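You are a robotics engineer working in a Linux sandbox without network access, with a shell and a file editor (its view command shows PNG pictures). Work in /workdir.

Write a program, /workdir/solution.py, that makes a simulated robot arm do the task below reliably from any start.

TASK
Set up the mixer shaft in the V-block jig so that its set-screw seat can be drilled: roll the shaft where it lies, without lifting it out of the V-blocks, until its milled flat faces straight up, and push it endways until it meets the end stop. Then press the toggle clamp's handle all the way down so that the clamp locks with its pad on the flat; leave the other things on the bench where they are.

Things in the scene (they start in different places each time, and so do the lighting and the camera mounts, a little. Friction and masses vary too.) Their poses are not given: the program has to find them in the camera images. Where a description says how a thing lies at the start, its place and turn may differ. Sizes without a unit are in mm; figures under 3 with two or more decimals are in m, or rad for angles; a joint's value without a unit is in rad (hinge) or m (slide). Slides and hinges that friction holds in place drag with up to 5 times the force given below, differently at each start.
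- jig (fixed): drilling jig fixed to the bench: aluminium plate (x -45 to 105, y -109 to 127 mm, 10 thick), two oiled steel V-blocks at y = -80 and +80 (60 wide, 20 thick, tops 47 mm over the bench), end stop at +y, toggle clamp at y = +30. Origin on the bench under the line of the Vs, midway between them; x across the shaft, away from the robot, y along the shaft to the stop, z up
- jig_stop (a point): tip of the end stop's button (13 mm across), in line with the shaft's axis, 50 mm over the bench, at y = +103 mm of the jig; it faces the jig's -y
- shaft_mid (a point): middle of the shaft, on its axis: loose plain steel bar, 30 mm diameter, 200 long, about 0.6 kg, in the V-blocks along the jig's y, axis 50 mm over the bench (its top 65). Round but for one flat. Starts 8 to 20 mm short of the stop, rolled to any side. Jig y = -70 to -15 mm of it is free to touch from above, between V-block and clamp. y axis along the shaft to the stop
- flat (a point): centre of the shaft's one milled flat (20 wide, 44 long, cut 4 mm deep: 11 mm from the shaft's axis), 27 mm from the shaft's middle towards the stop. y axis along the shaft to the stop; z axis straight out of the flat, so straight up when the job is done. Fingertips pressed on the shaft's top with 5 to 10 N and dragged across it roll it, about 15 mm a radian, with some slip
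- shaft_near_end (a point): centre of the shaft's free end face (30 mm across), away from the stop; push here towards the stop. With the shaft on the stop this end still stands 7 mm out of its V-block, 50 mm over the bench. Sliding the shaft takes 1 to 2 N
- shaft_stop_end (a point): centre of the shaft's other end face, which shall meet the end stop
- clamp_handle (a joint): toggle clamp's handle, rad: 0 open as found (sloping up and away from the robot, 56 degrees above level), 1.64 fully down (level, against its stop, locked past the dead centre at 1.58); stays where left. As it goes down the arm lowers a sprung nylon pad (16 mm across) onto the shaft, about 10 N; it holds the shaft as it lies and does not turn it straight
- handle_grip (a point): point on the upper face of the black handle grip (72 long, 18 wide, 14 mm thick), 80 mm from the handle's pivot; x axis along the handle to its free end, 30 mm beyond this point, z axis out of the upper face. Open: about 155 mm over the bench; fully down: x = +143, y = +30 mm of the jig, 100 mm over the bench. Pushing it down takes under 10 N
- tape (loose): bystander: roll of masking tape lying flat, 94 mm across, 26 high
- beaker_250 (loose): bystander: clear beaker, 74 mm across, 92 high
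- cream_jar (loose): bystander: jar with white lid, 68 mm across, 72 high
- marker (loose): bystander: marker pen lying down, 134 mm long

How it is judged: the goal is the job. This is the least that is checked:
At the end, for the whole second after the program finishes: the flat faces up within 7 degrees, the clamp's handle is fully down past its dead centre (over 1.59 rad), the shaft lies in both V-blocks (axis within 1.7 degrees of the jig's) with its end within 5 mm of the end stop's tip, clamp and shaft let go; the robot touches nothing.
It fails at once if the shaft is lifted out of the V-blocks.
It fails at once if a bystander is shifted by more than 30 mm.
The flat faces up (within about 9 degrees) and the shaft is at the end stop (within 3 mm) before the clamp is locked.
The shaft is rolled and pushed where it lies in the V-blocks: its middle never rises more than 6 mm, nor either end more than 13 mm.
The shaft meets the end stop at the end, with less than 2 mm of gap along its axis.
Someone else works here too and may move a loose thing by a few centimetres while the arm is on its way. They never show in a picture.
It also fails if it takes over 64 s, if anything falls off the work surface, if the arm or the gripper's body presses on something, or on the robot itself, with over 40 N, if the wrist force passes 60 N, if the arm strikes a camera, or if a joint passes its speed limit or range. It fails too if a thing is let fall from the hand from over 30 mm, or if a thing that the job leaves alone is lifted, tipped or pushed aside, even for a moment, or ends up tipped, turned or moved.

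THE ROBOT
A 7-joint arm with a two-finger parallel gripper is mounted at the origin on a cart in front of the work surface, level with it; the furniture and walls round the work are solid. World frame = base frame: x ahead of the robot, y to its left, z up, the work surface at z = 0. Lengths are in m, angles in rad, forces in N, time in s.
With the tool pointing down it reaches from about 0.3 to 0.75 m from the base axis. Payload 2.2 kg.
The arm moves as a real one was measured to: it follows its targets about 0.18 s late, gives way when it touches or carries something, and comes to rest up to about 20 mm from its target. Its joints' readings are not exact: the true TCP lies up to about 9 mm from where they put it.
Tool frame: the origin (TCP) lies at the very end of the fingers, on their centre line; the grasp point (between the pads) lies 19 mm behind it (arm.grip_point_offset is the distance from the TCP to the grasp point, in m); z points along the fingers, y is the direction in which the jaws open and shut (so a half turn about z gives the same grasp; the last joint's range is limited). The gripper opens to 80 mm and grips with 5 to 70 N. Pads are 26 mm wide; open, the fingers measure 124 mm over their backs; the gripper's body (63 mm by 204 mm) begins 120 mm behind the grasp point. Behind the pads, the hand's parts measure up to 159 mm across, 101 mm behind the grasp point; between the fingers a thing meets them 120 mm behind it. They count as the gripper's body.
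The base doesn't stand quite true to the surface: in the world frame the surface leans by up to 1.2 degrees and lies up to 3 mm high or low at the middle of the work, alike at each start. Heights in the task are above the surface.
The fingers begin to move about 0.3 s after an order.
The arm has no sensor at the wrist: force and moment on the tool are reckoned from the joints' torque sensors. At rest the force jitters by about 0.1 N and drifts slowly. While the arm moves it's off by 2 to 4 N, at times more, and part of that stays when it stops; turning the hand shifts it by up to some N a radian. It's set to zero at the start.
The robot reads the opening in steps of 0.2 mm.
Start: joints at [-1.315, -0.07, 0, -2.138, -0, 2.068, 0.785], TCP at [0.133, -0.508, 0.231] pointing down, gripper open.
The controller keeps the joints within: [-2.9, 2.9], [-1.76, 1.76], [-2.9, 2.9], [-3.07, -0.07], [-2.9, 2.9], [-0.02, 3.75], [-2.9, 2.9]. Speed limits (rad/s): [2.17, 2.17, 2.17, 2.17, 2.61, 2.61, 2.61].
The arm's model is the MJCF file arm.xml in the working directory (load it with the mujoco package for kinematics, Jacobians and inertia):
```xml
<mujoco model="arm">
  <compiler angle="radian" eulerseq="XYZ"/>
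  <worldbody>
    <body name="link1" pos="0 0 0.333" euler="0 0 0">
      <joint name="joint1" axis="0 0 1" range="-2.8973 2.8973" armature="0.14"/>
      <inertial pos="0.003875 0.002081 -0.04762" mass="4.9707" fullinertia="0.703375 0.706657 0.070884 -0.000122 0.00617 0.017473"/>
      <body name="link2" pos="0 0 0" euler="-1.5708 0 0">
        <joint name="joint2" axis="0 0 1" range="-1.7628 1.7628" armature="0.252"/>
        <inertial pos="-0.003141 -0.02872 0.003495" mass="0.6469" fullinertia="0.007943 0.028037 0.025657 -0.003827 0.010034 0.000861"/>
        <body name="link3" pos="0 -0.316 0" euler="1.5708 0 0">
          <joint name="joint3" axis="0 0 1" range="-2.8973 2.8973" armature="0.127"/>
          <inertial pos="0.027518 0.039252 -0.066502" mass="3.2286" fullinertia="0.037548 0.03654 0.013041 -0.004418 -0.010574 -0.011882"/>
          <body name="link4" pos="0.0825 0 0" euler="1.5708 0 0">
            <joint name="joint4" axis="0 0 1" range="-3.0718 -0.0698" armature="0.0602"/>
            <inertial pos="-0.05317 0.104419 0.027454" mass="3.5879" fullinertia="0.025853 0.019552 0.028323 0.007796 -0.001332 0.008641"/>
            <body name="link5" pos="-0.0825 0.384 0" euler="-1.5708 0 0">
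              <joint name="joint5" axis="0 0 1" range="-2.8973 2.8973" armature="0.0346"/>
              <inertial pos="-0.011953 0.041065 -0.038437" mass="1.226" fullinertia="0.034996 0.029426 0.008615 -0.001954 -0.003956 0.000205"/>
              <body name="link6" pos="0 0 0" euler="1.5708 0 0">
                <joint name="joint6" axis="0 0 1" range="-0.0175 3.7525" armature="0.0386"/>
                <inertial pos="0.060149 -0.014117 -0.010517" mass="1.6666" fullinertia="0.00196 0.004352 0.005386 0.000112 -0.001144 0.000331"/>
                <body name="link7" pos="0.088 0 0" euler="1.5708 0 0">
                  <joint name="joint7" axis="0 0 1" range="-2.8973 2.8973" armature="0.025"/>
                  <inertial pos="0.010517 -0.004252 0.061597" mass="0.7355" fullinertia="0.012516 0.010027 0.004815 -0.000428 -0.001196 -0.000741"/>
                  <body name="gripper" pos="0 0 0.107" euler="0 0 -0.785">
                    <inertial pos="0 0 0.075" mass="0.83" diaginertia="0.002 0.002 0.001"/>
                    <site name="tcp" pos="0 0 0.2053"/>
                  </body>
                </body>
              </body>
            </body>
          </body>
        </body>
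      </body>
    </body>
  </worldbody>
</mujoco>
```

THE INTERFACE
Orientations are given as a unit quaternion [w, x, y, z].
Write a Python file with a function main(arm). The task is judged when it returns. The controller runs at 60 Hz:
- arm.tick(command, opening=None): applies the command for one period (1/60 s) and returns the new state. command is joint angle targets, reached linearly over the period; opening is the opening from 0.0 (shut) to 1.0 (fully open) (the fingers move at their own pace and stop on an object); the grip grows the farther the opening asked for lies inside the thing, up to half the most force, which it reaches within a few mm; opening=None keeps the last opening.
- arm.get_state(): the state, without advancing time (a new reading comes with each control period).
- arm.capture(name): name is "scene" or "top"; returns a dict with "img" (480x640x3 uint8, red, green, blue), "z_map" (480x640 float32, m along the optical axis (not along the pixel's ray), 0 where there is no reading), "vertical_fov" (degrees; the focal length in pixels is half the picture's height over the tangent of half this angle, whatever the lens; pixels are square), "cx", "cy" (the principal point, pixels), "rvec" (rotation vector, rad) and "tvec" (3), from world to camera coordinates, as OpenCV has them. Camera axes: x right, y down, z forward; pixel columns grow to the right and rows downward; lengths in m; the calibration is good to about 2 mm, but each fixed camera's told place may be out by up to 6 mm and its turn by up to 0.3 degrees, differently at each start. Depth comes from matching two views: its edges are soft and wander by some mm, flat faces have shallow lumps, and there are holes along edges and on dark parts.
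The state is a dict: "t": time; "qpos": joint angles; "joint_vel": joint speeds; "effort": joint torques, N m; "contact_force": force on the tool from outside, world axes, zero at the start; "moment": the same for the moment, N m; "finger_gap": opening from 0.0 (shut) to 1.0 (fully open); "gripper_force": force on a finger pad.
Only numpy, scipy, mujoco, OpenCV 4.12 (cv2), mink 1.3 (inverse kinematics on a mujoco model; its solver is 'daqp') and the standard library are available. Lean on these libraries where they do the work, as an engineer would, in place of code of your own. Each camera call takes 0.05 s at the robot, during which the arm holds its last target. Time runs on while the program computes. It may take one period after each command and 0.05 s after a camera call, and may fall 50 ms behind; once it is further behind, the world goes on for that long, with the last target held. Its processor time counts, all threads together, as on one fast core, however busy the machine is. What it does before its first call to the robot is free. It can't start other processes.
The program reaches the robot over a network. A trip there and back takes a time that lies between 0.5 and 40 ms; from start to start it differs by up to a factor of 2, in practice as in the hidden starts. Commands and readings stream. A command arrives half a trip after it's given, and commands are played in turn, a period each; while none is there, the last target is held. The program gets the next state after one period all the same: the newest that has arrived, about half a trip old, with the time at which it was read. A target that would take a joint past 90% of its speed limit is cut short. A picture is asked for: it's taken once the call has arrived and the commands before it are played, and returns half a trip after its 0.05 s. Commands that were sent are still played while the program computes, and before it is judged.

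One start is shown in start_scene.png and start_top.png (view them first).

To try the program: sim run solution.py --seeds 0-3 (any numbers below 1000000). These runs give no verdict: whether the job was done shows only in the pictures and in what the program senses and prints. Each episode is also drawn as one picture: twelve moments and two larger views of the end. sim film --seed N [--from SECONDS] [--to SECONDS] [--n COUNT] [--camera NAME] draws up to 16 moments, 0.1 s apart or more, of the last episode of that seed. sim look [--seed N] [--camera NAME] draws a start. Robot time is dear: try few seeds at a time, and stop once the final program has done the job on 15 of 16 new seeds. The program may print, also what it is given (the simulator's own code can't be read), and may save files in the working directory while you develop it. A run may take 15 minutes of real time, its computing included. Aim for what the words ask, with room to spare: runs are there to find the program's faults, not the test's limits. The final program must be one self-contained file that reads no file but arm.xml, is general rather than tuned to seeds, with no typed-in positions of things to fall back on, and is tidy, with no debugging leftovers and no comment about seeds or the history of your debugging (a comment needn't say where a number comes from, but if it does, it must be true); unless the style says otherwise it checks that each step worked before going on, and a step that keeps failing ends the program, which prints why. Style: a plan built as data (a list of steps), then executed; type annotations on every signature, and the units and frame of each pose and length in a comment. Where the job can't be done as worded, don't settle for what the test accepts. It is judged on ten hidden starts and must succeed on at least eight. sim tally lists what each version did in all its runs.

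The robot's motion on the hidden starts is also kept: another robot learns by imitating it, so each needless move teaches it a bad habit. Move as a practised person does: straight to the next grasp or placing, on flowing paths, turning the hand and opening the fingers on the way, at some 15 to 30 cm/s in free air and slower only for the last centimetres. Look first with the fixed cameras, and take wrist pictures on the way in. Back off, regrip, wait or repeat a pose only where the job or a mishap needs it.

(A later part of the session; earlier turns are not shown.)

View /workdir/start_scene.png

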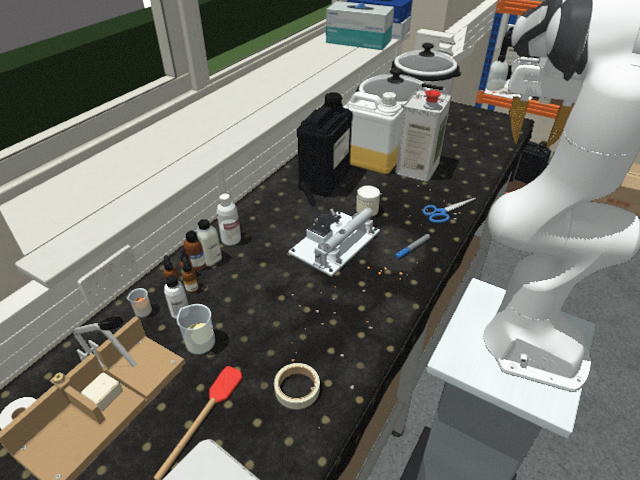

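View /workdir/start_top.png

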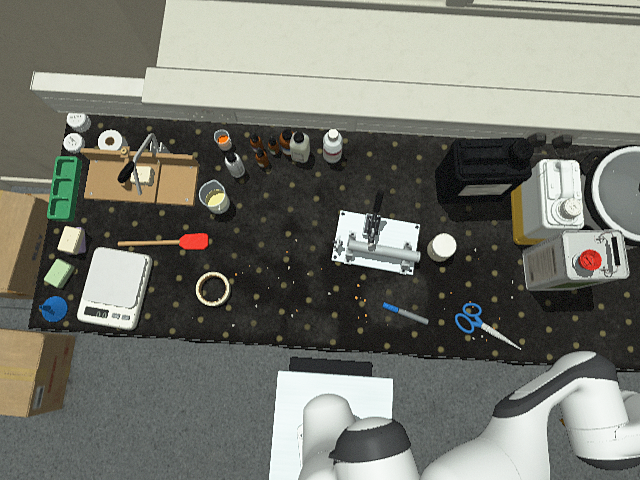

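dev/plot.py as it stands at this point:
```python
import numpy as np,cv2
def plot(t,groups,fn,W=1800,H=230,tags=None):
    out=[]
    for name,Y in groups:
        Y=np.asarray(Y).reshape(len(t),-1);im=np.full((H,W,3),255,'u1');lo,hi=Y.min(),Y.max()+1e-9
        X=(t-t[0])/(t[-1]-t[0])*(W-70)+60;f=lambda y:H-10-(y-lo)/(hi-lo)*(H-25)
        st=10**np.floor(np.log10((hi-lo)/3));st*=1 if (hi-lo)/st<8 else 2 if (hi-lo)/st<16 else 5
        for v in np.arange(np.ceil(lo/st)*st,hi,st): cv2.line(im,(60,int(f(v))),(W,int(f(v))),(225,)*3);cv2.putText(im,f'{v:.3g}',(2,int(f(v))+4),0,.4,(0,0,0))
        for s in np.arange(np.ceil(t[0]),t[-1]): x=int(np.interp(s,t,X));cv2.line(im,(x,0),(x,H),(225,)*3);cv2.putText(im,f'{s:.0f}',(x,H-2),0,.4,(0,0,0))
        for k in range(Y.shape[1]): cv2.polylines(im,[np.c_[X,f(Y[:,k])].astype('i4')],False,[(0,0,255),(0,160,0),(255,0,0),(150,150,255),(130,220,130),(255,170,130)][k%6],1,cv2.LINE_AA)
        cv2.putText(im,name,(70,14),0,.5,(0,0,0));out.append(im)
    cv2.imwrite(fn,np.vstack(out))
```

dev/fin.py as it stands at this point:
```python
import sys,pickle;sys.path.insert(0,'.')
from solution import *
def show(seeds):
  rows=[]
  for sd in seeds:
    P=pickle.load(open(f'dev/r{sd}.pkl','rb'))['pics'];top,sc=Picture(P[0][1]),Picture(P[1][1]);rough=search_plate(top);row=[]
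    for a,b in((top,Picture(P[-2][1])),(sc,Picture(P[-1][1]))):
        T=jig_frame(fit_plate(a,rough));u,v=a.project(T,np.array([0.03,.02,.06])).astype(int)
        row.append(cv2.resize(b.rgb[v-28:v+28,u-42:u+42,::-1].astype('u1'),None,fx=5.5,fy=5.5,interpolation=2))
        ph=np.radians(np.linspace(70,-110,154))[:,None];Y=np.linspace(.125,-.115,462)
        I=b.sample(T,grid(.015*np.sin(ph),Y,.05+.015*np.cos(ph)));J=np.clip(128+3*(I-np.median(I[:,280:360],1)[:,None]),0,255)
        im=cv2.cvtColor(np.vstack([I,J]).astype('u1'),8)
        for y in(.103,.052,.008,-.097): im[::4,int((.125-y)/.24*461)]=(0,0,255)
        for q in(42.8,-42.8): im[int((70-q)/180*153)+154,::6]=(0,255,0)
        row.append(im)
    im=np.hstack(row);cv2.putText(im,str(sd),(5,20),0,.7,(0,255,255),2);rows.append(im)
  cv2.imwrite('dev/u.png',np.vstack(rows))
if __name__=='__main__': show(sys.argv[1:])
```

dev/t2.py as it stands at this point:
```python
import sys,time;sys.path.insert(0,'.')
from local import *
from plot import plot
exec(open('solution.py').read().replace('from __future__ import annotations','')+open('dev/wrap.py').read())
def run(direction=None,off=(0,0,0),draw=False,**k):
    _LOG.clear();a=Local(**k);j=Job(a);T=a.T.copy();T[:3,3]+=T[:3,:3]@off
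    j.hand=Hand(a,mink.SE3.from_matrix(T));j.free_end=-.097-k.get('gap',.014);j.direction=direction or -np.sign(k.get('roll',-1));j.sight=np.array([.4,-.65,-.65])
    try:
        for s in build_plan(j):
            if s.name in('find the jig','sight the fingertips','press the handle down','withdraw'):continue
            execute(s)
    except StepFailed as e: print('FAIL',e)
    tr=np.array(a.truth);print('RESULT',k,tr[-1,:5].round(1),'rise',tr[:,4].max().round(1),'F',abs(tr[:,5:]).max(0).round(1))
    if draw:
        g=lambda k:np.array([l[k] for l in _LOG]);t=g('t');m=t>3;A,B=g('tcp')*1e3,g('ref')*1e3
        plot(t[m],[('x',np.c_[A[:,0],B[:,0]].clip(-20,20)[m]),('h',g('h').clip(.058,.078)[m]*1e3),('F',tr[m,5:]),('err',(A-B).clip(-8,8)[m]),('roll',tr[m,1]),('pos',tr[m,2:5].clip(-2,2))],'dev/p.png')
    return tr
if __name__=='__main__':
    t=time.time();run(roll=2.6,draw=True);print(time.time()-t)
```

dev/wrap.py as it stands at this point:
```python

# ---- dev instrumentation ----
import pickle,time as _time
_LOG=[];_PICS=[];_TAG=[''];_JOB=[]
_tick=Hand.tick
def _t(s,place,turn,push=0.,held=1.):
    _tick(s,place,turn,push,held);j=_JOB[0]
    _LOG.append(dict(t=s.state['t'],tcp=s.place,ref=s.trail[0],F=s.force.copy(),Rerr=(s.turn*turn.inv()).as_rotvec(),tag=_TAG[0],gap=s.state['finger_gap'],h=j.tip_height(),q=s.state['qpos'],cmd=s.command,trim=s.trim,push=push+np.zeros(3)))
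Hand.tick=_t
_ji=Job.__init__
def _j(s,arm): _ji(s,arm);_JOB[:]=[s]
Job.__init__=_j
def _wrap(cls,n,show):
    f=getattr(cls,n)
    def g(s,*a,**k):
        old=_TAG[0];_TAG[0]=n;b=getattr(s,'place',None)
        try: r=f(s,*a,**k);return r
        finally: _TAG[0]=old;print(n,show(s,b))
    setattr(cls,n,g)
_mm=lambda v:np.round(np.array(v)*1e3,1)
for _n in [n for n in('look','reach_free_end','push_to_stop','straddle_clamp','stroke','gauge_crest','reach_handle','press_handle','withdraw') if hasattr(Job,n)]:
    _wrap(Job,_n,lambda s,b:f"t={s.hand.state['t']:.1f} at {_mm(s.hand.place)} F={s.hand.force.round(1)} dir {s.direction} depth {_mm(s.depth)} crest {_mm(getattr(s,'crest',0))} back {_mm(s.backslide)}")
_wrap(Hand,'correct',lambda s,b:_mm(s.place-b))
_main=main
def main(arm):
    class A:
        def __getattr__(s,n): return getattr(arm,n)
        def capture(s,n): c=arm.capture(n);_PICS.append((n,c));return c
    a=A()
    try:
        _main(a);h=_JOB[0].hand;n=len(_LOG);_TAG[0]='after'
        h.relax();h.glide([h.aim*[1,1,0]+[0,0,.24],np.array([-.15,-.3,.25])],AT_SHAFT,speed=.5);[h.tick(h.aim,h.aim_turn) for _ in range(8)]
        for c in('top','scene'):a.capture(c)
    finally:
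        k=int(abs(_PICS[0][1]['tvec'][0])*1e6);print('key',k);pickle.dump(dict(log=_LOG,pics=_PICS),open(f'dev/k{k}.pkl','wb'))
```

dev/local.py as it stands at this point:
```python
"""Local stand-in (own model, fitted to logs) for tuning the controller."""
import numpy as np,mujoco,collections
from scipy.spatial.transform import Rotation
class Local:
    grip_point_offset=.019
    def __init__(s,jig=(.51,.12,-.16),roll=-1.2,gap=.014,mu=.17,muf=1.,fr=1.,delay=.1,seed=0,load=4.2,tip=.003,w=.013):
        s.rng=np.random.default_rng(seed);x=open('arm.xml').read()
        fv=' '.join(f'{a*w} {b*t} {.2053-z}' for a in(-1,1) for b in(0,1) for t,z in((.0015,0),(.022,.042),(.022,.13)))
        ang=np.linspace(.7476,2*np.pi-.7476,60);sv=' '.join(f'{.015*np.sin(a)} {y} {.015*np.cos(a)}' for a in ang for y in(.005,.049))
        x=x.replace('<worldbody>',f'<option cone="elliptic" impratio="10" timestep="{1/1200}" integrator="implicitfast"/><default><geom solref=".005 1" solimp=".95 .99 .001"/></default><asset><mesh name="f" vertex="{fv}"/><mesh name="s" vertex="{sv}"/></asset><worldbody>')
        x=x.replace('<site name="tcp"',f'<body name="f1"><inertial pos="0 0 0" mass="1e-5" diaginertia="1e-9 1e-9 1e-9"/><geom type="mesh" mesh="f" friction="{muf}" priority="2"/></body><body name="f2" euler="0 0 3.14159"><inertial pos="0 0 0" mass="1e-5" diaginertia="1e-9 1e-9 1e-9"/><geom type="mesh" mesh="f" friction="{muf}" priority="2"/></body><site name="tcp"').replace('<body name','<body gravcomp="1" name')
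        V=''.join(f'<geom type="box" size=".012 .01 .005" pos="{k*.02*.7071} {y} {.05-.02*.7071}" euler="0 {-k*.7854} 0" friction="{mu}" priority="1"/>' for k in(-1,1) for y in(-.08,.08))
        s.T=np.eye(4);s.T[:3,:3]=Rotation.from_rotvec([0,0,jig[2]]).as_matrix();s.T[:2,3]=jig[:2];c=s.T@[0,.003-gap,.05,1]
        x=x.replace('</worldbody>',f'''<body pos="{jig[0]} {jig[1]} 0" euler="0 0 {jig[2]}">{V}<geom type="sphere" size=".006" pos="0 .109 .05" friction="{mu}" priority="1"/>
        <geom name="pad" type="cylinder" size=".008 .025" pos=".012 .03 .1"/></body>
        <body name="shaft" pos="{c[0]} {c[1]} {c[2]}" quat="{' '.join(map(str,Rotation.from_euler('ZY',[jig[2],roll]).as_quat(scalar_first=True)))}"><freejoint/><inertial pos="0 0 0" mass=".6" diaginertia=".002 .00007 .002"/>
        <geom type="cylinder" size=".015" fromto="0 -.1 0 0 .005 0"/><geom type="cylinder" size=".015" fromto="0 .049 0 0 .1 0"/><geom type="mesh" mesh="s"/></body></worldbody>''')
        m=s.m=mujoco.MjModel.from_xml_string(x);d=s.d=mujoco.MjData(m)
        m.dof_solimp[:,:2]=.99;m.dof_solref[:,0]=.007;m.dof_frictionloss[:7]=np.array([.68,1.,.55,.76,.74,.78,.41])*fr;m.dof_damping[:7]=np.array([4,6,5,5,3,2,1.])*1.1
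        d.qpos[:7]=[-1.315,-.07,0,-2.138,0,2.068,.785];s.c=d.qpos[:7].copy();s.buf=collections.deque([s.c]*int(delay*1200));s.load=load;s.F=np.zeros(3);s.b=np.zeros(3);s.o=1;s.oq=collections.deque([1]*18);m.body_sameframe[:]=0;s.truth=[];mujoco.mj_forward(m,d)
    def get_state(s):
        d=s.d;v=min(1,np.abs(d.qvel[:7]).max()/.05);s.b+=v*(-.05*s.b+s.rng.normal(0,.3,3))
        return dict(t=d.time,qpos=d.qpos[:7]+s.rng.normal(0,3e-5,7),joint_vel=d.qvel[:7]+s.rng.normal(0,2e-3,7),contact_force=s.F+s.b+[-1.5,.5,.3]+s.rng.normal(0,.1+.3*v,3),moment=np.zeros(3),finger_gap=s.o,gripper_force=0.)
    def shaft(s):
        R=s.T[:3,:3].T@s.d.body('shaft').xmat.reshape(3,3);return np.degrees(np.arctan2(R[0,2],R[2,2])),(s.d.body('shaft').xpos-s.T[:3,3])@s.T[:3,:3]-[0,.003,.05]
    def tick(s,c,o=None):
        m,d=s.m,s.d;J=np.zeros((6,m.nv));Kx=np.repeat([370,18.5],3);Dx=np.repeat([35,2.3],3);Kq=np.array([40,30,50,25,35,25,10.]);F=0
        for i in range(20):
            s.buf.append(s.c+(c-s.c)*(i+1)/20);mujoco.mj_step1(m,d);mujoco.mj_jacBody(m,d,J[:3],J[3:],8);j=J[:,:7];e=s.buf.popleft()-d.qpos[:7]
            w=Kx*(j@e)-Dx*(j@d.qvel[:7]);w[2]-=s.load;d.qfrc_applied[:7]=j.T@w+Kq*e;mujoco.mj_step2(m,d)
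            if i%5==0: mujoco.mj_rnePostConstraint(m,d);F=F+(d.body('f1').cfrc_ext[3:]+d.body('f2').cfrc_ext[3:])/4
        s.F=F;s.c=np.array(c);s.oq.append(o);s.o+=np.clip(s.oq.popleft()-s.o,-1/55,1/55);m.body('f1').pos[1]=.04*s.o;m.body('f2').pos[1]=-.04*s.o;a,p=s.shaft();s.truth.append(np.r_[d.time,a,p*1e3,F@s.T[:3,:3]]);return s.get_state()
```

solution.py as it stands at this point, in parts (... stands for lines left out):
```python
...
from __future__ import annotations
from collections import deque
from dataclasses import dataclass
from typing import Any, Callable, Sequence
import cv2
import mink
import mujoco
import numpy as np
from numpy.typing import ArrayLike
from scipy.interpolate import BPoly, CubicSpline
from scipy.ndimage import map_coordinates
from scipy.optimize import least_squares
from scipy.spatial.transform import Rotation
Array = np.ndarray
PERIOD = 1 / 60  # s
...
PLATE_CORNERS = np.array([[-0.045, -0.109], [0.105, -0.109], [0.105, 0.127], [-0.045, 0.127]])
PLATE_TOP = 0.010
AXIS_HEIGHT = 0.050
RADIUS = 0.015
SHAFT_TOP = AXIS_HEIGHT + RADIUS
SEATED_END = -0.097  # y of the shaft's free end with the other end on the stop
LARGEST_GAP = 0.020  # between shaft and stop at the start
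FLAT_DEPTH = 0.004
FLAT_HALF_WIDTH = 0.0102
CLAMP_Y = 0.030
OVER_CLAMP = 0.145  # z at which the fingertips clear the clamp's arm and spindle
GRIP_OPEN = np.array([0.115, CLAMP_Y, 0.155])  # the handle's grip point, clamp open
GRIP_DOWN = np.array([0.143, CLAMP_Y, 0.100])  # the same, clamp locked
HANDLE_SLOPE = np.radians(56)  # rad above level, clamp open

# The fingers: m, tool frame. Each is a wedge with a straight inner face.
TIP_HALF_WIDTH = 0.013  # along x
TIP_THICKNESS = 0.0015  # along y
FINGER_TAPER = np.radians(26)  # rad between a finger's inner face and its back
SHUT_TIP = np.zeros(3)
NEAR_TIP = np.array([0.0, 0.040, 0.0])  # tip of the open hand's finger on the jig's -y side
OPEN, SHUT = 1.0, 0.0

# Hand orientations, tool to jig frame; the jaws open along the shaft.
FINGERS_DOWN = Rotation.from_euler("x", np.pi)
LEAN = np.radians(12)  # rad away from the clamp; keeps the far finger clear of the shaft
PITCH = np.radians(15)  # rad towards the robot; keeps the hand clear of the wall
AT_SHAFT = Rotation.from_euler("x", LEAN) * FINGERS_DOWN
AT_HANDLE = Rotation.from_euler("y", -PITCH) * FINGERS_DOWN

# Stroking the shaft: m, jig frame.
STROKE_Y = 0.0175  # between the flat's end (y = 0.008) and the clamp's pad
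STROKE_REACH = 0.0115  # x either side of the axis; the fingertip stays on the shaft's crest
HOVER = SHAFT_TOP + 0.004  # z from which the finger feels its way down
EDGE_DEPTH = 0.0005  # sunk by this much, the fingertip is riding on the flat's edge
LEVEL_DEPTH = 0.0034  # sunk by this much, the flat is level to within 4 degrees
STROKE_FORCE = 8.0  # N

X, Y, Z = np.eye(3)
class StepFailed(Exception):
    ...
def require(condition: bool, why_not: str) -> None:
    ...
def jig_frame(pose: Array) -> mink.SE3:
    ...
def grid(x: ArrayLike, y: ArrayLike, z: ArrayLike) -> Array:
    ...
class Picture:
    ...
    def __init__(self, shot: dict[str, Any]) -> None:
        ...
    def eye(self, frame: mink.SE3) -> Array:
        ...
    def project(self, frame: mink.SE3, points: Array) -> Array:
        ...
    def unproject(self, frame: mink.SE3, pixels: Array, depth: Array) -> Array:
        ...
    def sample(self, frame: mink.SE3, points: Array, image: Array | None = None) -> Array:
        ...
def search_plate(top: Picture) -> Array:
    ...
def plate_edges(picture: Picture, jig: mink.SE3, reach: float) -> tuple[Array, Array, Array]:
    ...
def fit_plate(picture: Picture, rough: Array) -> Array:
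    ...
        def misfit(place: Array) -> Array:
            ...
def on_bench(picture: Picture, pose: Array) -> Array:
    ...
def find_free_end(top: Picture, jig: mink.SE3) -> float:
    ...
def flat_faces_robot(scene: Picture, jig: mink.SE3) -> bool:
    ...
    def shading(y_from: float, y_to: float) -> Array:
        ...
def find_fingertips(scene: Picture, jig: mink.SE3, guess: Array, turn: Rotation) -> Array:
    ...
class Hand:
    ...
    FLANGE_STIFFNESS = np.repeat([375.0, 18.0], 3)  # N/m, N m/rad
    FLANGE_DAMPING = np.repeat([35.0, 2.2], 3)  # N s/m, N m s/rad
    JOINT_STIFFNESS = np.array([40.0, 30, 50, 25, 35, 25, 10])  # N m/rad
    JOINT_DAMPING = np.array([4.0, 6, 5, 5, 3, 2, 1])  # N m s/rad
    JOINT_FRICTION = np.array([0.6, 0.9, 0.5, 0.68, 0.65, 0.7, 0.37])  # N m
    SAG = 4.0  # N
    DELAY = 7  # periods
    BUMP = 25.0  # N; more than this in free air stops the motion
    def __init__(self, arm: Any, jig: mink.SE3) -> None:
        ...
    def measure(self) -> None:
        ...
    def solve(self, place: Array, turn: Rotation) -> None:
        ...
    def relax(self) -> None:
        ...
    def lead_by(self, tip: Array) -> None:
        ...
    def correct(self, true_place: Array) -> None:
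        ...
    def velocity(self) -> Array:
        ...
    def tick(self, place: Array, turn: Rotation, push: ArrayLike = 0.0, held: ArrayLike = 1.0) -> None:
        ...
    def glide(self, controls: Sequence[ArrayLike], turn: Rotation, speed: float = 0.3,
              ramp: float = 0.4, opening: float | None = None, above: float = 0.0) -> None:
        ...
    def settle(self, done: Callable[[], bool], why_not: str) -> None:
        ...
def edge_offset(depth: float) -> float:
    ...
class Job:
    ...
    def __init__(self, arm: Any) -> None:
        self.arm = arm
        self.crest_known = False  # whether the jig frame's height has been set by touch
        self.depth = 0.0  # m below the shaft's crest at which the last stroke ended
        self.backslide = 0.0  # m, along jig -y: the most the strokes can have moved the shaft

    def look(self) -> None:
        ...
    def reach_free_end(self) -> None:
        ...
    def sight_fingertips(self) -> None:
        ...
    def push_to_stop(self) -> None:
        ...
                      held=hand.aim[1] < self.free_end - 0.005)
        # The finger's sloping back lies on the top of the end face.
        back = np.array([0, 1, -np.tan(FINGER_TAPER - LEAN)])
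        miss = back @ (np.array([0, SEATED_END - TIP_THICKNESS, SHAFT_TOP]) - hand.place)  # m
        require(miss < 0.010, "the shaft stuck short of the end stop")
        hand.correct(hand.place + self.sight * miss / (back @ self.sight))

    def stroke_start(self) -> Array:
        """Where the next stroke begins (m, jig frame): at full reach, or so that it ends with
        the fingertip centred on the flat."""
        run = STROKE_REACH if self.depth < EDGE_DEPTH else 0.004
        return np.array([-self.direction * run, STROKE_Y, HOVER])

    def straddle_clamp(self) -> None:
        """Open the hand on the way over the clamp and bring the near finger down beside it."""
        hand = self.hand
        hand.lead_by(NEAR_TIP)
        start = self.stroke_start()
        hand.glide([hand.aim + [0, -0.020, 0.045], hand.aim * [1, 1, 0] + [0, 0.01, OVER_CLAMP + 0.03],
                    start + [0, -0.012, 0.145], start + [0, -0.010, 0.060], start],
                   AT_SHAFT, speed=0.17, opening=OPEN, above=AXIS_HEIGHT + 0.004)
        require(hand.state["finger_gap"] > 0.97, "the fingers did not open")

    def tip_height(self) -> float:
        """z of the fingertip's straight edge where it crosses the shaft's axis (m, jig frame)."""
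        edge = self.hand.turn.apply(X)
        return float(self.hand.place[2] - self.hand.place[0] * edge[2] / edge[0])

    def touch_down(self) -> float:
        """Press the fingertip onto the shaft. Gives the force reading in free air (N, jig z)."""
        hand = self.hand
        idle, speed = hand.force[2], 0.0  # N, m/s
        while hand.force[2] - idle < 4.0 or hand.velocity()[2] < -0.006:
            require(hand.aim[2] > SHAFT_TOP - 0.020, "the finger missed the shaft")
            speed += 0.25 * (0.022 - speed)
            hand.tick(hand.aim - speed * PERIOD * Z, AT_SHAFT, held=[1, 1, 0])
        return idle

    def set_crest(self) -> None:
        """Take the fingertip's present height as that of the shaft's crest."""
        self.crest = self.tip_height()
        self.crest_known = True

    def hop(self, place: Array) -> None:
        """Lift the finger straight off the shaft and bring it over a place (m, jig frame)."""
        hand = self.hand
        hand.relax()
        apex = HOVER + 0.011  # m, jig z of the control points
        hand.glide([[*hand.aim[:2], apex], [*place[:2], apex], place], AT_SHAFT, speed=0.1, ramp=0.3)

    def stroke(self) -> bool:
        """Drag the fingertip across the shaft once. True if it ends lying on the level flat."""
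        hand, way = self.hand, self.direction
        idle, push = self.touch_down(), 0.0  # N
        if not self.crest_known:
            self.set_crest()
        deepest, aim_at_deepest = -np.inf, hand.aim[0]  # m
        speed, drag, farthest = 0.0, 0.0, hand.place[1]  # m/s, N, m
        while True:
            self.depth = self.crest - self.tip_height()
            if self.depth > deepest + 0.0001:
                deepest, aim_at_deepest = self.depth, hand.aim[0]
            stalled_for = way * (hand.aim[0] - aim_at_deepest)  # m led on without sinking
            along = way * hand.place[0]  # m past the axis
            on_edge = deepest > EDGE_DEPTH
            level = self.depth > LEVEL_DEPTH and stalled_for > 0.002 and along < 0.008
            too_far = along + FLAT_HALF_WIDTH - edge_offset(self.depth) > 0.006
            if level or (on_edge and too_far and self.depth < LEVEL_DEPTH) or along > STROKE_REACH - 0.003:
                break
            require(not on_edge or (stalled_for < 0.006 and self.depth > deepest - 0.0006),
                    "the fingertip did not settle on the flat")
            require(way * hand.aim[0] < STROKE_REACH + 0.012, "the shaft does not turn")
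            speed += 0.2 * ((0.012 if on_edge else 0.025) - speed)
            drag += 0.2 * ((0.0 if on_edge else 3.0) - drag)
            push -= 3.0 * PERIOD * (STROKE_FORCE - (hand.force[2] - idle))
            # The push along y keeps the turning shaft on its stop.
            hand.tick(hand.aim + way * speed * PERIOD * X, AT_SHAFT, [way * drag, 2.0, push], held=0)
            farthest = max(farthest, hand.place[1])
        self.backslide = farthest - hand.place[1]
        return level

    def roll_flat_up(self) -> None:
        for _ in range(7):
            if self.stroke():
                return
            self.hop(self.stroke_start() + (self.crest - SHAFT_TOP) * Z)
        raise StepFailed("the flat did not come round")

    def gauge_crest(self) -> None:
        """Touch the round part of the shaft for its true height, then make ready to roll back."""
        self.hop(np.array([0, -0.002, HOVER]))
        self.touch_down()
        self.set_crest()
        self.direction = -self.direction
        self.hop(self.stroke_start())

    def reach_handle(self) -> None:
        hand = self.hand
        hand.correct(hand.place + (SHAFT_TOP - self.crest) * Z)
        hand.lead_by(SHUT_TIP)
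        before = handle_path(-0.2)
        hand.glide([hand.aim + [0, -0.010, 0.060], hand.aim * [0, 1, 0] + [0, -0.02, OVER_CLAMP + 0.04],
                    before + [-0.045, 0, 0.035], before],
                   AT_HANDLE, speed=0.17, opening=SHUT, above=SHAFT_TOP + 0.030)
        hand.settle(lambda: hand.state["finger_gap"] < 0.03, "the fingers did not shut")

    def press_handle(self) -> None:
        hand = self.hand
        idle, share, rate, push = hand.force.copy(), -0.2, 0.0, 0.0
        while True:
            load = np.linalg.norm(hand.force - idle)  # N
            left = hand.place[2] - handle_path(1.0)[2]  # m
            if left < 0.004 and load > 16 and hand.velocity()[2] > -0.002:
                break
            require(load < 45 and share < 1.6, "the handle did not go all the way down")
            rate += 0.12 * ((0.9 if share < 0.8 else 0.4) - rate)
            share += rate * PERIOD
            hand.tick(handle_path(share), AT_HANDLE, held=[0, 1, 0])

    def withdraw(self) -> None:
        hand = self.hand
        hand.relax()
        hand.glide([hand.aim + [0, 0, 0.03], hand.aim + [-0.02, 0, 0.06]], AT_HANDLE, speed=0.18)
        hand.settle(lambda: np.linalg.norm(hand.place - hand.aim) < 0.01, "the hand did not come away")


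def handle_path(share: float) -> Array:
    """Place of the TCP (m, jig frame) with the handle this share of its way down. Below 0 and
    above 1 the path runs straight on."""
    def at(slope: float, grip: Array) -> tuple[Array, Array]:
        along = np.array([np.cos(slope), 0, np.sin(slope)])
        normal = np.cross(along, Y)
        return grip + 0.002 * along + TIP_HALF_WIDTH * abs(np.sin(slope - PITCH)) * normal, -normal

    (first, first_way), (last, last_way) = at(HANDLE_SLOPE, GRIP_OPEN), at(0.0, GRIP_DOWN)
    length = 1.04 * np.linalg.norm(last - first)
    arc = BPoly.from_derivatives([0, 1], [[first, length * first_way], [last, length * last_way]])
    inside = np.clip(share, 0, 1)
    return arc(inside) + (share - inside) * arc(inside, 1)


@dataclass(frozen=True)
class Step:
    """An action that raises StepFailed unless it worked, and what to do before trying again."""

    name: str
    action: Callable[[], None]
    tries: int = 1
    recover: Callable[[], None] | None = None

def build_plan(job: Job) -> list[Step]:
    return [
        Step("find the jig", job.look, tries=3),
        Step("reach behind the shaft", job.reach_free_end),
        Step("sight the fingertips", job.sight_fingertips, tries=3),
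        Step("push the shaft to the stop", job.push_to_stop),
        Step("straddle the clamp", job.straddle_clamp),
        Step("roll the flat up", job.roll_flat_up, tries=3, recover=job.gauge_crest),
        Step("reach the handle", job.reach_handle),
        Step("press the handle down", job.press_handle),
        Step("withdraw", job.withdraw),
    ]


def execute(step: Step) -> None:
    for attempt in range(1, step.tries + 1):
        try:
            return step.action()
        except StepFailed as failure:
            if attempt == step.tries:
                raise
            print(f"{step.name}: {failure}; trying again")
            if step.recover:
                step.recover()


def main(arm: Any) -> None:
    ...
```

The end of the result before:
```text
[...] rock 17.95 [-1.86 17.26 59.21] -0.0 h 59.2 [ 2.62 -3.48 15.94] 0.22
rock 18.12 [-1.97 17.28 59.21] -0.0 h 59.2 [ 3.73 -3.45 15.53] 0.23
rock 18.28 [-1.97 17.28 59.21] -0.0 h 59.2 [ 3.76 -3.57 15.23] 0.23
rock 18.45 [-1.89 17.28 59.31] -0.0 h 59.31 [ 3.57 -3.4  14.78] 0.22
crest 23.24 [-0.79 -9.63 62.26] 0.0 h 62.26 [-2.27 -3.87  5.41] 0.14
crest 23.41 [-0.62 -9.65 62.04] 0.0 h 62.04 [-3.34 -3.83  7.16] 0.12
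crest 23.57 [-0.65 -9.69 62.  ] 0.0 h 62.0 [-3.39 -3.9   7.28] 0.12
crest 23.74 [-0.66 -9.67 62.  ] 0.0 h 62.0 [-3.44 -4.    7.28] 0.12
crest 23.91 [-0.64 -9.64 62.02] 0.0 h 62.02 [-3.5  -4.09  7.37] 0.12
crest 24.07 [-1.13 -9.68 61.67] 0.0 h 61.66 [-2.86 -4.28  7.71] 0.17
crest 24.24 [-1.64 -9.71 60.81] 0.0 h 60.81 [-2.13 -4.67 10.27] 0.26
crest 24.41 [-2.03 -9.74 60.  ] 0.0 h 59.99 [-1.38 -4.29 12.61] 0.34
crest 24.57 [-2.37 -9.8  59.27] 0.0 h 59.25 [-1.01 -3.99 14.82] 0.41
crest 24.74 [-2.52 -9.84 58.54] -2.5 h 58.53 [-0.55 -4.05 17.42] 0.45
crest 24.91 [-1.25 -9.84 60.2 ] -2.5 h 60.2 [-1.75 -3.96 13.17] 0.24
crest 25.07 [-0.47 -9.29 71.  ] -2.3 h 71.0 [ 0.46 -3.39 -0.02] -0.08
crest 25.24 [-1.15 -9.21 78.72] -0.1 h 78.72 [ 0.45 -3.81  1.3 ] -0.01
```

```bash
cd /workdir; cat > dev/ang.py <<'E'
"""Offline check: flat angle and end gap from pictures taken with the arm out of the way."""
import sys,pickle;sys.path.insert(0,'.')
from solution import *
def edge(I,x,lo,hi):
    k=(x>=lo)&(x<=hi);g=np.gradient(I,x);g=np.where(k,g,0);j=np.argmax(abs(g));w=np.clip(g*np.sign(g[j])-.3*abs(g[j]),0,None)*(abs(x-x[j])<.004);return (w@x)/w.sum()
def measure(ref,pic,rough,clamped):
    T=jig_frame(fit_plate(ref,rough));e=pic.eye(T)-[0,.03,.05];v=np.arctan2(e[0],e[2]);u=np.array([np.cos(v),0,-np.sin(v)]);w=np.array([np.sin(v),0,np.cos(v)])
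    s=np.linspace(-.024,.024,193)
    def prof(ys,d=0): return pic.sample(T,s[:,None,None]*u+ys[None,:,None]*Y+.05*Z+d*w).mean(1)
    rd=prof(np.r_[np.linspace(-.035,.0,40)]);rd2=prof(np.linspace(.056,.066,12))
    fl=prof(np.r_[np.linspace(.011,.019,12),np.linspace(.041,.049,12)] if clamped else np.linspace(.012,.048,50),.0145)
    far=edge(rd,s,.011,.02);near=edge(rd,s,-.02,-.012)
    x=edge(fl-rd,s,-.0125,.003) 
    return s,rd,fl,far,near,x,v
if __name__=='__main__':
  from plot import plot
  G=[]
  for sd in sys.argv[1:]:
    P=pickle.load(open(f'dev/r{sd}.pkl','rb'))['pics'];R=[Picture(P[0][1]),Picture(P[1][1])];rough=search_plate(R[0])
    for c in(0,1):
        cur=[]
        for k in range(3,len(P),2):
            s,rd,fl,far,near,x,v=measure(R[c],Picture(P[k+c][1]),rough,False);cur.append(fl)
            print(sd,c,k,np.round(np.array([far,near,x])*1e3,2),[round(float(np.degrees(v+np.arcsin((x-o)/.015))+42.8),1) for o in(0,far-.015,(far+near)/2)])
        G.append((f'{sd} {c} view {np.degrees(v):.0f} expect {15*np.sin(-v-.747):.1f}',np.c_[rd,*cur]))
  plot(s*1e3,G,'dev/p.png',H=300)
E
python dev/ang.py 7 5
```

View /workdir/dev/p.png

```text
7 0 3 [ 15.31 -18.05  -9.55] [-7.0, -8.6, -0.5]
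7 0 5 [ 15.36 -18.07  -9.42] [-6.4, -8.2, 0.0]
7 0 7 [ 15.35 -18.06  -9.29] [-5.7, -7.4, 0.6]
7 1 3 [ 15.19 -12.34  -3.19] [-5.7, -6.4, -11.3]
7 1 5 [ 15.23 -12.35  -3.11] [-5.4, -6.3, -11.1]
7 1 7 [ 15.19 -12.35  -3.19] [-5.7, -6.4, -11.3]
5 0 3 [ 16.02 -18.5   -8.12] [-4.2, -8.9, 1.3]
5 0 5 [ 15.91 -18.56  -8.08] [-4.0, -8.3, 1.8]
5 0 7 [ 15.97 -18.54  -8.09] [-4.1, -8.6, 1.6]
5 1 3 [ 15.35 -15.94  -2.11] [-3.7, -5.0, -2.5]
5 1 5 [ 15.28 -16.01  -2.11] [-3.7, -4.8, -2.3]
5 1 7 [ 15.31 -15.97  -2.14] [-3.8, -5.0, -2.5]
```

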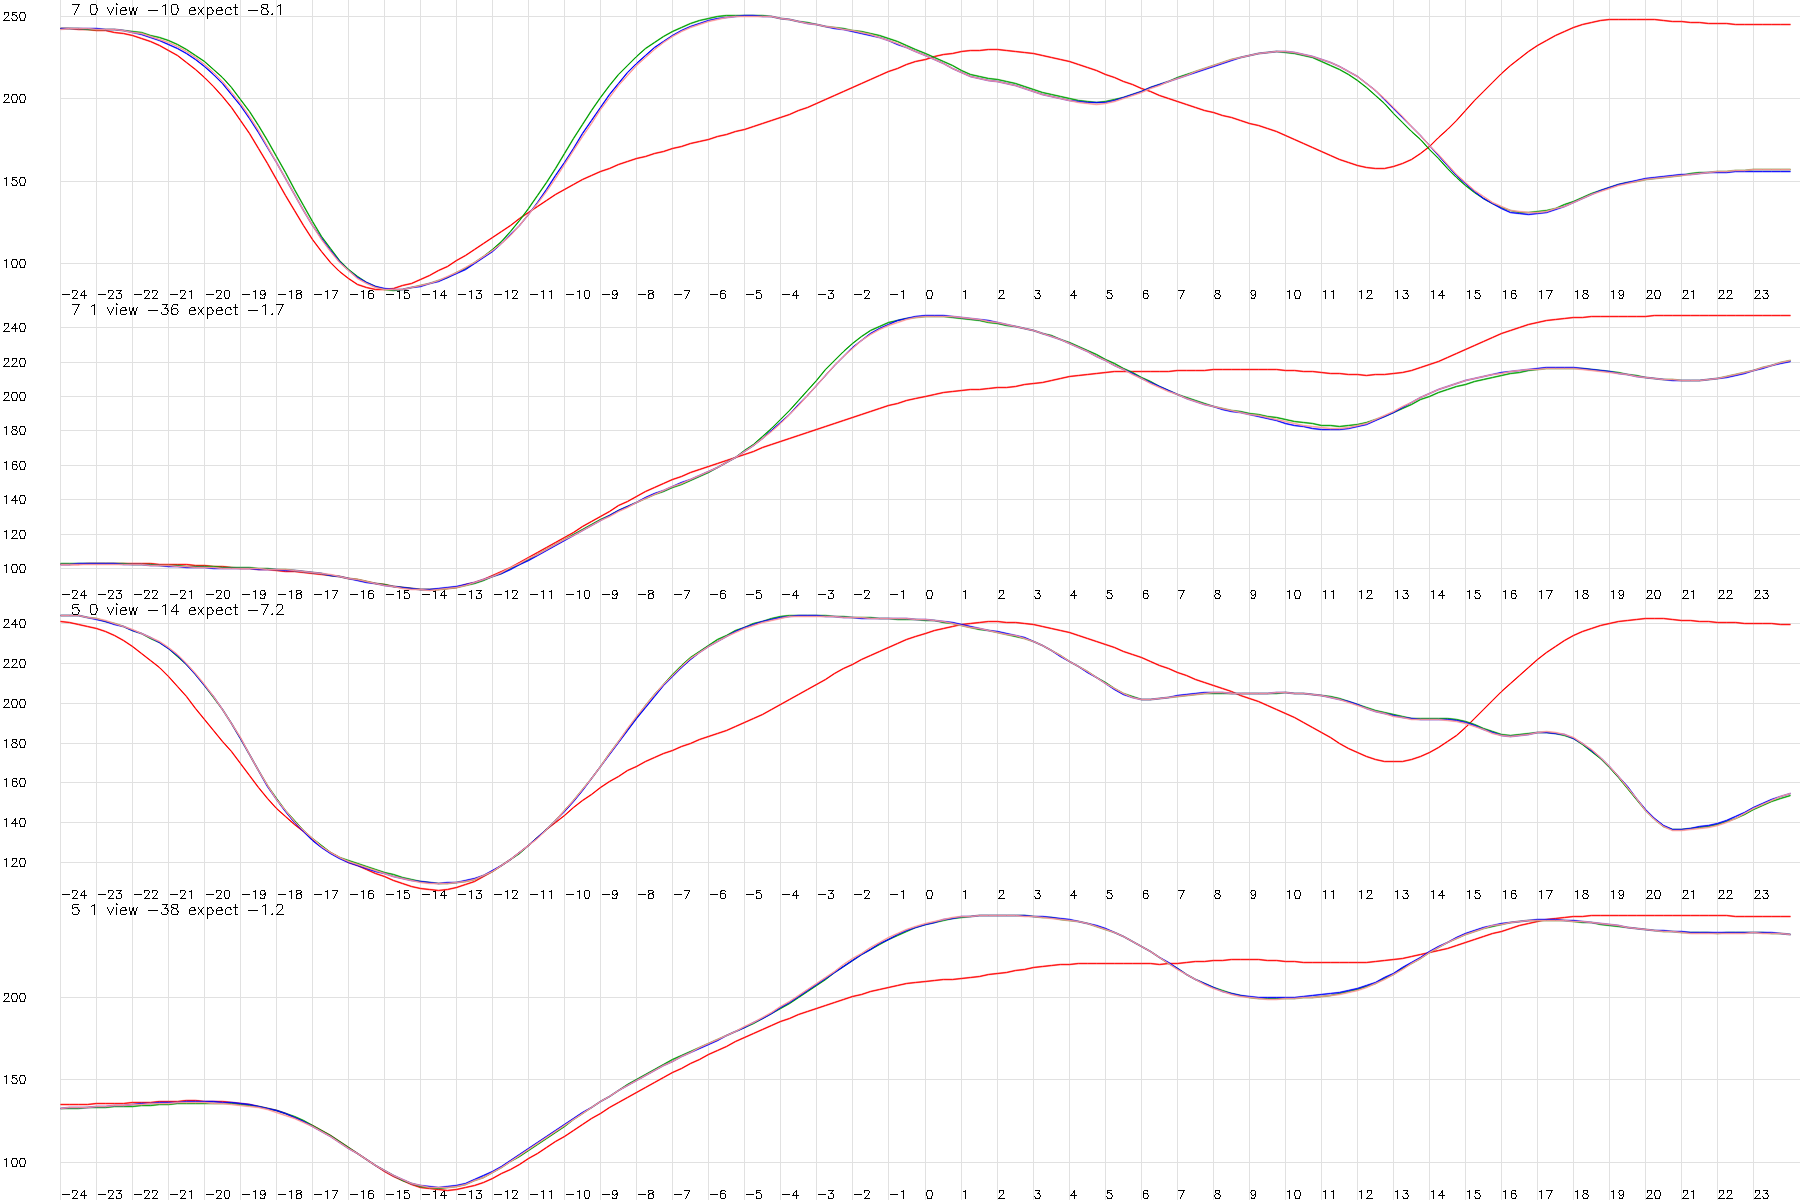

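```bash
cd /workdir; python - <<'E'
s=open('solution.py').read()
def rep(a,b):
    global s
    assert s.count(a)==1,a
    s=s.replace(a,b)
a=s.index("    def tip_height(self)");b=s.index("    def withdraw(self)")
s=s[:a]+'''    def tip_height(self) -> float:
        """z of the shaft under the fingertip, where it crosses the axis (m, jig frame)."""
        hand = self.hand
        edge = hand.turn.apply(X)
        dent = GIVE_ON_SHAFT * (hand.force[2] - self.idle[2])  # m
        return float(hand.place[2] - hand.place[0] * edge[2] / edge[0] + dent)

    def depth(self) -> float:
        """How far the fingertip lies below the shaft's crest (m, along jig -z)."""
        return self.crest - self.tip_height()

    def touch_down(self) -> None:
        hand = self.hand
        self.idle, self.press, speed = hand.force.copy(), 0.0, 0.0
        while hand.force[2] - self.idle[2] < 4.5 or hand.velocity()[2] < -0.008:
            require(hand.aim[2] > SHAFT_TOP - 0.025, "the finger missed the shaft")
            speed += 0.25 * (0.028 - speed)  # m/s
            hand.tick(hand.aim - speed * PERIOD * Z, AT_SHAFT, held=[1, 1, 0])
        self.speed, self.pull = 0.0, 0.0

    def drag(self, way: float, speed: float) -> None:
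        """One period of dragging the pressed fingertip along jig x (way is +1 or -1) at a
        speed (m/s). A light push along y keeps the turning shaft against its stop."""
        hand = self.hand
        require(way * (hand.aim[0] - hand.place[0]) < 0.025, "the shaft does not turn")
        lag = np.clip(hand.trail[0][0] - hand.place[0], -0.010, 0.010)  # m
        self.speed += 0.2 * (way * speed - self.speed)
        self.pull += 0.15 * (2.5 * way + 300 * lag - self.pull)
        self.press += 3.0 * PERIOD * (STROKE_FORCE - (hand.force[2] - self.idle[2]))
        hand.tick(hand.aim + self.speed * PERIOD * X, AT_SHAFT, [self.pull, 1.5, -self.press],
                  held=[0, 1, 0])

    def roll_to_edge(self) -> None:
        """Drag until the flat's edge comes under the fingertip or the stroke is used up."""
        while self.direction * self.hand.place[0] < STROKE_REACH - 0.003:
            if self.depth() > EDGE_DEPTH:
                return
            self.crest_heights.append(self.tip_height())
            self.crest = float(np.percentile(self.crest_heights, 60))
            self.drag(self.direction, 0.026)

    def tip_onto_flat(self, way: float) -> bool:
        """Drag slowly (way is +1 or -1 along jig x) while the fingertip sinks. True when the flat
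        lies against it, so that the finger stalls or slides; False if it is out of reach.
        If the fingertip climbs instead, the flat is leaving, and later strokes go back."""
        hand = self.hand
        deepest, sinking_at = self.depth(), hand.place[0]  # m
        while way * hand.place[0] < STROKE_REACH - 0.0015:
            self.drag(way, 0.014)
            depth = self.depth()
            deepest = max(deepest, depth)
            if depth < LEVEL_DEPTH:
                sinking_at = hand.place[0]
            stalled = way * (self.idle[0] - hand.force[0]) > HOLD_FORCE and way * hand.velocity()[0] < 0.005
            if (stalled and depth > FLAT_DEPTH / 2) or way * (hand.place[0] - sinking_at) > 0.0045:
                return True
            if depth < deepest - 0.001:
                self.direction = -way
                break
        return False

    def stroke(self) -> bool:
        """Drag the fingertip across the shaft once. True if it ends lying on the level flat."""
        self.touch_down()
        if not self.crest_heights and self.depth() < 2 * EDGE_DEPTH:  # not begun on the flat
            self.crest = self.tip_height()
        first_depth = self.depth()
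        self.roll_to_edge()
        way = self.direction
        ends_at = way * self.hand.place[0] + FLAT_HALF_WIDTH - edge_offset(self.depth())  # m past the axis
        if self.depth() < EDGE_DEPTH or ends_at > 0.006 or not self.tip_onto_flat(way):
            return False
        sank_onto_it = self.depth() > max(LEVEL_DEPTH, first_depth + EDGE_DEPTH)
        return sank_onto_it or self.tip_onto_flat(-way)  # else it must hold both ways

    def roll_flat_up(self) -> None:
        hand = self.hand
        for _ in range(MOST_STROKES):
            if self.stroke():
                return
            # Near the top, the flat needs only a short stroke with the fingertip over its middle.
            start = self.stroke_start(0.004 if self.depth() > 0.7 * EDGE_DEPTH else STROKE_REACH)
            hand.relax()
            apex = start[2] + 0.010  # m, jig z
            hand.glide([[*hand.aim[:2], apex], [*start[:2], apex], start], AT_SHAFT, speed=0.09, ramp=0.3)
        raise StepFailed("the flat did not come to rest under the fingertip")

    def reach_handle(self) -> None:
        """Lift the near finger out from beside the clamp and shut the hand on the way."""
        hand = self.hand
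        hand.correct(hand.place + (SHAFT_TOP - self.crest) * Z)
        hand.lead_by(SHUT_TIP)
        before = handle_path(-HANDLE_LEAD_IN)
        hand.glide([hand.aim + [0, -0.010, 0.060], hand.aim * Y + [0, -0.02, OVER_CLAMP + 0.04],
                    before + [-0.045, 0, 0.035], before],
                   AT_HANDLE, speed=0.17, opening=SHUT, above=SHAFT_TOP + 0.030)
        hand.settle(lambda: hand.state["finger_gap"] < 0.03, "the fingers did not shut")

    def press_handle(self) -> None:
        """Follow the handle's arc until, at its lowest, it bears clearly more than it took to move."""
        hand = self.hand
        idle, share, rate, moving_load = hand.force.copy(), -HANDLE_LEAD_IN, 0.0, 0.0
        bottom = handle_path(1.0)[2]  # m, jig z
        while True:
            load = hand.force - idle  # N, jig frame
            left = hand.place[2] + GIVE_ON_HANDLE * load[2] - bottom  # m
            if left > 0.004:
                moving_load = max(moving_load, load[2])
            elif load[2] > max(moving_load + 4, 12):
                return
            require(left > -0.008, "the fingers slipped off the handle")
            require(np.linalg.norm(load) < 45 and share < 2.2, "the handle did not go all the way down")
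            rate += 0.12 * ((0.9 if share < 0.85 else 0.45) - rate)  # shares a second
            share += rate * PERIOD
            hand.tick(handle_path(share), AT_HANDLE, -0.4 * load * [1, 0, 1], held=[0, 1, 0])

'''+s[b:]
a=s.index("    def stroke_start(self)");b=s.index("    def straddle_clamp")
s=s[:a]+'''    def stroke_start(self, run_up: float) -> Array:
        """The place over the start of a stroke (m, jig frame), run_up (m) short of the axis."""
        return np.array([-self.direction * run_up, STROKE_Y, self.crest + HOVER])

'''+s[b:]
rep("start = self.stroke_start()","start = self.stroke_start(STROKE_REACH)")
rep("""        self.crest_known = False  # whether the jig frame's height has been set by touch
        self.depth = 0.0  # m below the shaft's crest at which the last stroke ended
        self.backslide = 0.0  # m, along jig -y: the most the strokes can have moved the shaft
""","""        self.crest = SHAFT_TOP  # m, jig z of the round shaft's top, as the fingertip finds it
        self.crest_heights: list[float] = []  # m, jig z: the readings that the crest comes from
        self.idle = np.zeros(3)  # N, jig frame: the force reading just before a stroke
        self.press = 0.0  # N along jig -z: added push that keeps up the stroke's force
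        self.pull = 0.0  # N along jig x: added push that drags the fingertip
        self.speed = 0.0  # m/s along jig x, of the stroke
""")
a=s.index("HOVER = ");b=s.index("X, Y, Z =")
s=s[:a]+'''HOVER = 0.005  # height over the shaft from which the finger feels its way down
EDGE_DEPTH = 0.0008  # sunk by this much, the fingertip is riding on the flat's edge
LEVEL_DEPTH = 0.0026  # sunk by this much, the flat is all but level
STROKE_FORCE = 8.5  # N down on the shaft
HOLD_FORCE = 5.5  # N across it: more than it takes to level the flat, too little to tip it on
MOST_STROKES = 9

HANDLE_LEAD_IN = 0.2  # share of the handle's arc by which the press starts ahead of it

'''+s[b:]
rep("SHUT_TIP = np","GIVE_ON_SHAFT = 0.00012  # m/N by which the soft tip yields when stroking\nGIVE_ON_HANDLE = 0.00033  # m/N, with one corner on the handle\nSHUT_TIP = np")
rep("STROKE_Y = 0.0175","STROKE_Y = 0.017")
rep(', tries=3, recover=job.gauge_crest)',')')
rep("    recover: Callable[[], None] | None = None\n","")
rep("            if step.recover:\n                step.recover()\n","")
rep("and what to do before trying again","and how often it may be tried")
open('solution.py','w').write(s)
s=open('dev/wrap.py').read()
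rep("depth {_mm(s.depth)} crest {_mm(getattr(s,'crest',0))} back {_mm(s.backslide)}","depth {_mm(s.depth())} crest {_mm(s.crest)}")
rep("'stroke','gauge_crest'","'touch_down','roll_to_edge','tip_onto_flat'")
rep("import pickle,","np.set_printoptions(suppress=True)\nimport pickle,")
open('dev/wrap.py','w').write(s)
s=open('dev/local.py').read()
s=s.replace('priority="2"','priority="2" solref=".03 1" solimp=".9 .95 .002"')
open('dev/local.py','w').write(s)
E
cat > dev/t3.py <<'E'
from t2 import *
import t2,io,contextlib
from multiprocessing import Pool
def one(i):
    r=np.random.default_rng(i);roll=r.uniform(-np.pi,np.pi) if i%3 else r.uniform(-.8,.8);d=1. if -2.5<roll<-.1 else -1.
    k=dict(roll=round(roll,2),mu=round(r.uniform(.1,.25),2),muf=round(r.uniform(.7,1.4),2),fr=round(r.uniform(.75,1.3),2),delay=round(r.uniform(.085,.125),3),gap=round(r.uniform(.008,.02),3),jig=(round(r.uniform(.4,.6),2),round(r.uniform(-.05,.18),2),round(r.uniform(-.3,.3),2)),seed=i)
    f=io.StringIO()
    with contextlib.redirect_stdout(f): tr=run(direction=d,off=(r.uniform(-2e-3,2e-3),0,0),**k)
    o=f.getvalue();return i,round(np.degrees(roll)),d,k['mu'],k['muf'],'strokes',o.count('touch_down'),'tips',o.count('tip_onto'),tr[-1,:4].round(1),[l for l in o.split('\n') if 'FAIL' in l]
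if __name__=='__main__':
    if len(sys.argv)>2:
        for x in Pool(4).imap(one,range(int(sys.argv[1]),int(sys.argv[2]))):print(*x)
E
export OMP_NUM_THREADS=1; python dev/t2.py; python dev/t3.py 0 48
```

```text
reach_free_end t=2.7 at [  -0.1 -133.    58.3] F=[-1.5  1.4  0.6] dir -1.0 depth 6.7 crest 65.0
correct [ 0.4 -0.7 -0.7]
push_to_stop t=4.0 at [   1.2 -101.9   51.2] F=[-1.8 -3.3  3.3] dir -1.0 depth 13.4 crest 65.0
straddle_clamp t=6.2 at [11.6 17.2 67.9] F=[-1.7  0.1 -1.5] dir -1.0 depth -2.7 crest 65.0
touch_down t=6.6 at [11.9 17.3 63.9] F=[-2.  -1.1  3.8] dir -1.0 depth 0.4 crest 65.0
roll_to_edge t=7.7 at [-8.7 19.4 64.2] F=[0.9 0.  5.7] dir -1.0 depth 0.1 crest 65.2
touch_down t=8.9 at [11.7 17.1 63.7] F=[-3.7 -1.5  6.7] dir -1.0 depth 1.0 crest 65.2
roll_to_edge t=8.9 at [11.7 17.1 63.7] F=[-3.7 -1.5  6.7] dir -1.0 depth 1.0 crest 65.2
tip_onto_flat t=10.6 at [-10.6  18.6  61. ] F=[-2.1  1.   8. ] dir -1.0 depth 3.5 crest 65.2
touch_down t=11.8 at [ 5.  17.1 60. ] F=[-1.5 -0.6  6.8] dir -1.0 depth 4.5 crest 65.2
roll_to_edge t=11.8 at [ 5.  17.1 60. ] F=[-1.5 -0.6  6.8] dir -1.0 depth 4.5 crest 65.2
tip_onto_flat t=12.2 at [ 4.6 17.3 60.3] F=[ 3.  -1.2  6. ] dir -1.0 depth 4.3 crest 65.2
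tip_onto_flat t=13.3 at [ 4.8 17.5 59.7] F=[-8.1 -1.9 10.9] dir -1.0 depth 4.2 crest 65.2
correct [ 0.   0.  -0.2]
reach_handle t=14.8 at [ 98.3  29.7 166.2] F=[-1.6 -0.9  0.2] dir -1.0 depth -74.6 crest 65.2
RESULT {'roll': 2.6} [14.8  0.6  0.   0.  -0. ] rise 0.0 F [ 7.   6.8 14.3]
7.836289405822754
0 13 -1.0 0.14 0.73 strokes 2 tips 3 [11.3 -0.4  0.   0. ] []
1 4 -1.0 0.24 0.8 strokes 2 tips 4 [12.3 -0.2  0.   0. ] []
2 -86 1.0 0.14 1.27 strokes 2 tips 2 [11.3 -0.9  0.   0. ] []
3 -38 1.0 0.14 1.26 strokes 1 tips 1 [ 9.1  0.4 -0.   0. ] []
4 160 -1.0 0.18 1.38 strokes 3 tips 2 [14.8  0.5 -0.   0. ] []
5 110 -1.0 0.22 1.06 strokes 2 tips 1 [11.5 -0.8  0.  -0. ] []
6 3 -1.0 0.15 0.96 strokes 1 tips 2 [10.6  0.4 -0.  -0. ] []
7 45 -1.0 0.23 1.24 strokes 2 tips 2 [12.6 -0.1 -0.   0. ] []
8 -62 1.0 0.25 0.92 strokes 2 tips 2 [11.8 -0.9  0.   0. ] []
9 34 -1.0 0.14 1.12 strokes 1 tips 1 [ 9.8 -0.9  0.   0. ] []
10 164 -1.0 0.13 1.28 strokes 3 tips 2 [14.5  0.4  0.  -0. ] []
11 -134 1.0 0.17 1.12 strokes 2 tips 1 [10.9  0.5 -0.  -0. ] []
12 -23 1.0 0.24 0.83 strokes 1 tips 1 [ 8.9 -0.  -0.   0. ] []
13 131 -1.0 0.23 1.27 strokes 3 tips 2 [13.9  0.5 -0.   0. ] []
14 119 -1.0 0.15 1.19 strokes 2 tips 1 [11.8 -0.3 -0.   0. ] []
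15 18 -1.0 0.22 0.94 strokes 1 tips 2 [ 9.8  1.  -0.   0. ] []
16 24 -1.0 0.16 0.77 strokes 1 tips 2 [9.7 0.4 0.  0. ] []
17 124 -1.0 0.12 1.09 strokes 2 tips 1 [11.5 -0.7 -0.  -0.1] []
18 -9 1.0 0.21 0.9 strokes 1 tips 2 [10. -1. -0. -0.] []
19 -29 1.0 0.24 0.89 strokes 1 tips 1 [ 9.7  0.9  0.  -0. ] []
20 -79 1.0 0.17 0.79 strokes 2 tips 2 [12.3 -1.1 -0.   0. ] []
21 26 -1.0 0.19 1.2 strokes 1 tips 1 [ 8.9 -1.  -0.  -0. ] []
22 -48 1.0 0.13 0.76 strokes 1 tips 1 [9.6 0.5 0.  0. ] []
23 70 -1.0 0.2 0.79 strokes 2 tips 2 [11.8  0.2  0.  -0. ] []
24 -16 1.0 0.16 1.1 strokes 1 tips 2 [10.4 -1.2 -0.  -0. ] []
25 -122 1.0 0.1 0.85 strokes 2 tips 1 [11.9  0.6 -0.   0. ] []
26 -3 -1.0 0.14 0.75 strokes 2 tips 4 [12.4  0.   0.   0. ] []
27 18 -1.0 0.15 0.78 strokes 1 tips 2 [ 9.2  0.3 -0.   0. ] []
28 127 -1.0 0.23 1.24 strokes 3 tips 2 [14.8  0.6  0.   0. ] []
29 -162 -1.0 0.18 1.06 strokes 3 tips 1 [13.7 -3.5 -0.  -0.1] []
30 -24 1.0 0.16 0.76 strokes 1 tips 1 [ 8.9  0.2 -0.   0. ] []
31 145 -1.0 0.11 1.17 strokes 2 tips 1 [11.  -2.9 -0.  -0.3] []
32 -122 1.0 0.19 0.96 strokes 2 tips 1 [12.1  0.4 -0.   0. ] []
33 -5 -1.0 0.19 1.34 strokes 1 tips 2 [11.   0.3  0.   0. ] []
34 -179 -1.0 0.23 0.87 strokes 3 tips 1 [15.2 -0.8  0.  -0. ] []
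35 -58 1.0 0.17 1.35 strokes 1 tips 1 [ 9.7  0.4 -0.   0. ] []
36 -29 1.0 0.16 1.33 strokes 1 tips 2 [10.1 -1.9 -0.  -0. ] []
37 73 -1.0 0.2 0.75 strokes 2 tips 2 [12.9  0.1  0.   0. ] []
38 -5 -1.0 0.14 1.2 strokes 2 tips 4 [13.2  0.6  0.   0. ] []
39 0 -1.0 0.18 0.8 strokes 2 tips 4 [12.9  0.1 -0.   0. ] []
40 83 -1.0 0.2 1.36 strokes 2 tips 2 [12.7  0.6 -0.   0. ] []
41 163 -1.0 0.22 0.79 strokes 3 tips 1 [14.2 -1.4  0.  -0. ] []
42 25 -1.0 0.17 1.3 strokes 1 tips 1 [ 9.7 -1.   0.   0. ] []
43 55 -1.0 0.11 0.71 strokes 1 tips 1 [ 9.9 -3.  -0.  -0.1] []
44 -136 1.0 0.14 0.98 strokes 2 tips 1 [11.1  0.3 -0.   0. ] []
45 7 -1.0 0.18 1.23 strokes 1 tips 2 [10.7  0.1  0.   0. ] []
46 146 -1.0 0.11 0.89 strokes 3 tips 2 [14.4  0.3  0.   0. ] []
47 87 -1.0 0.21 1.03 strokes 2 tips 2 [12.   0.8  0.   0. ] []
```

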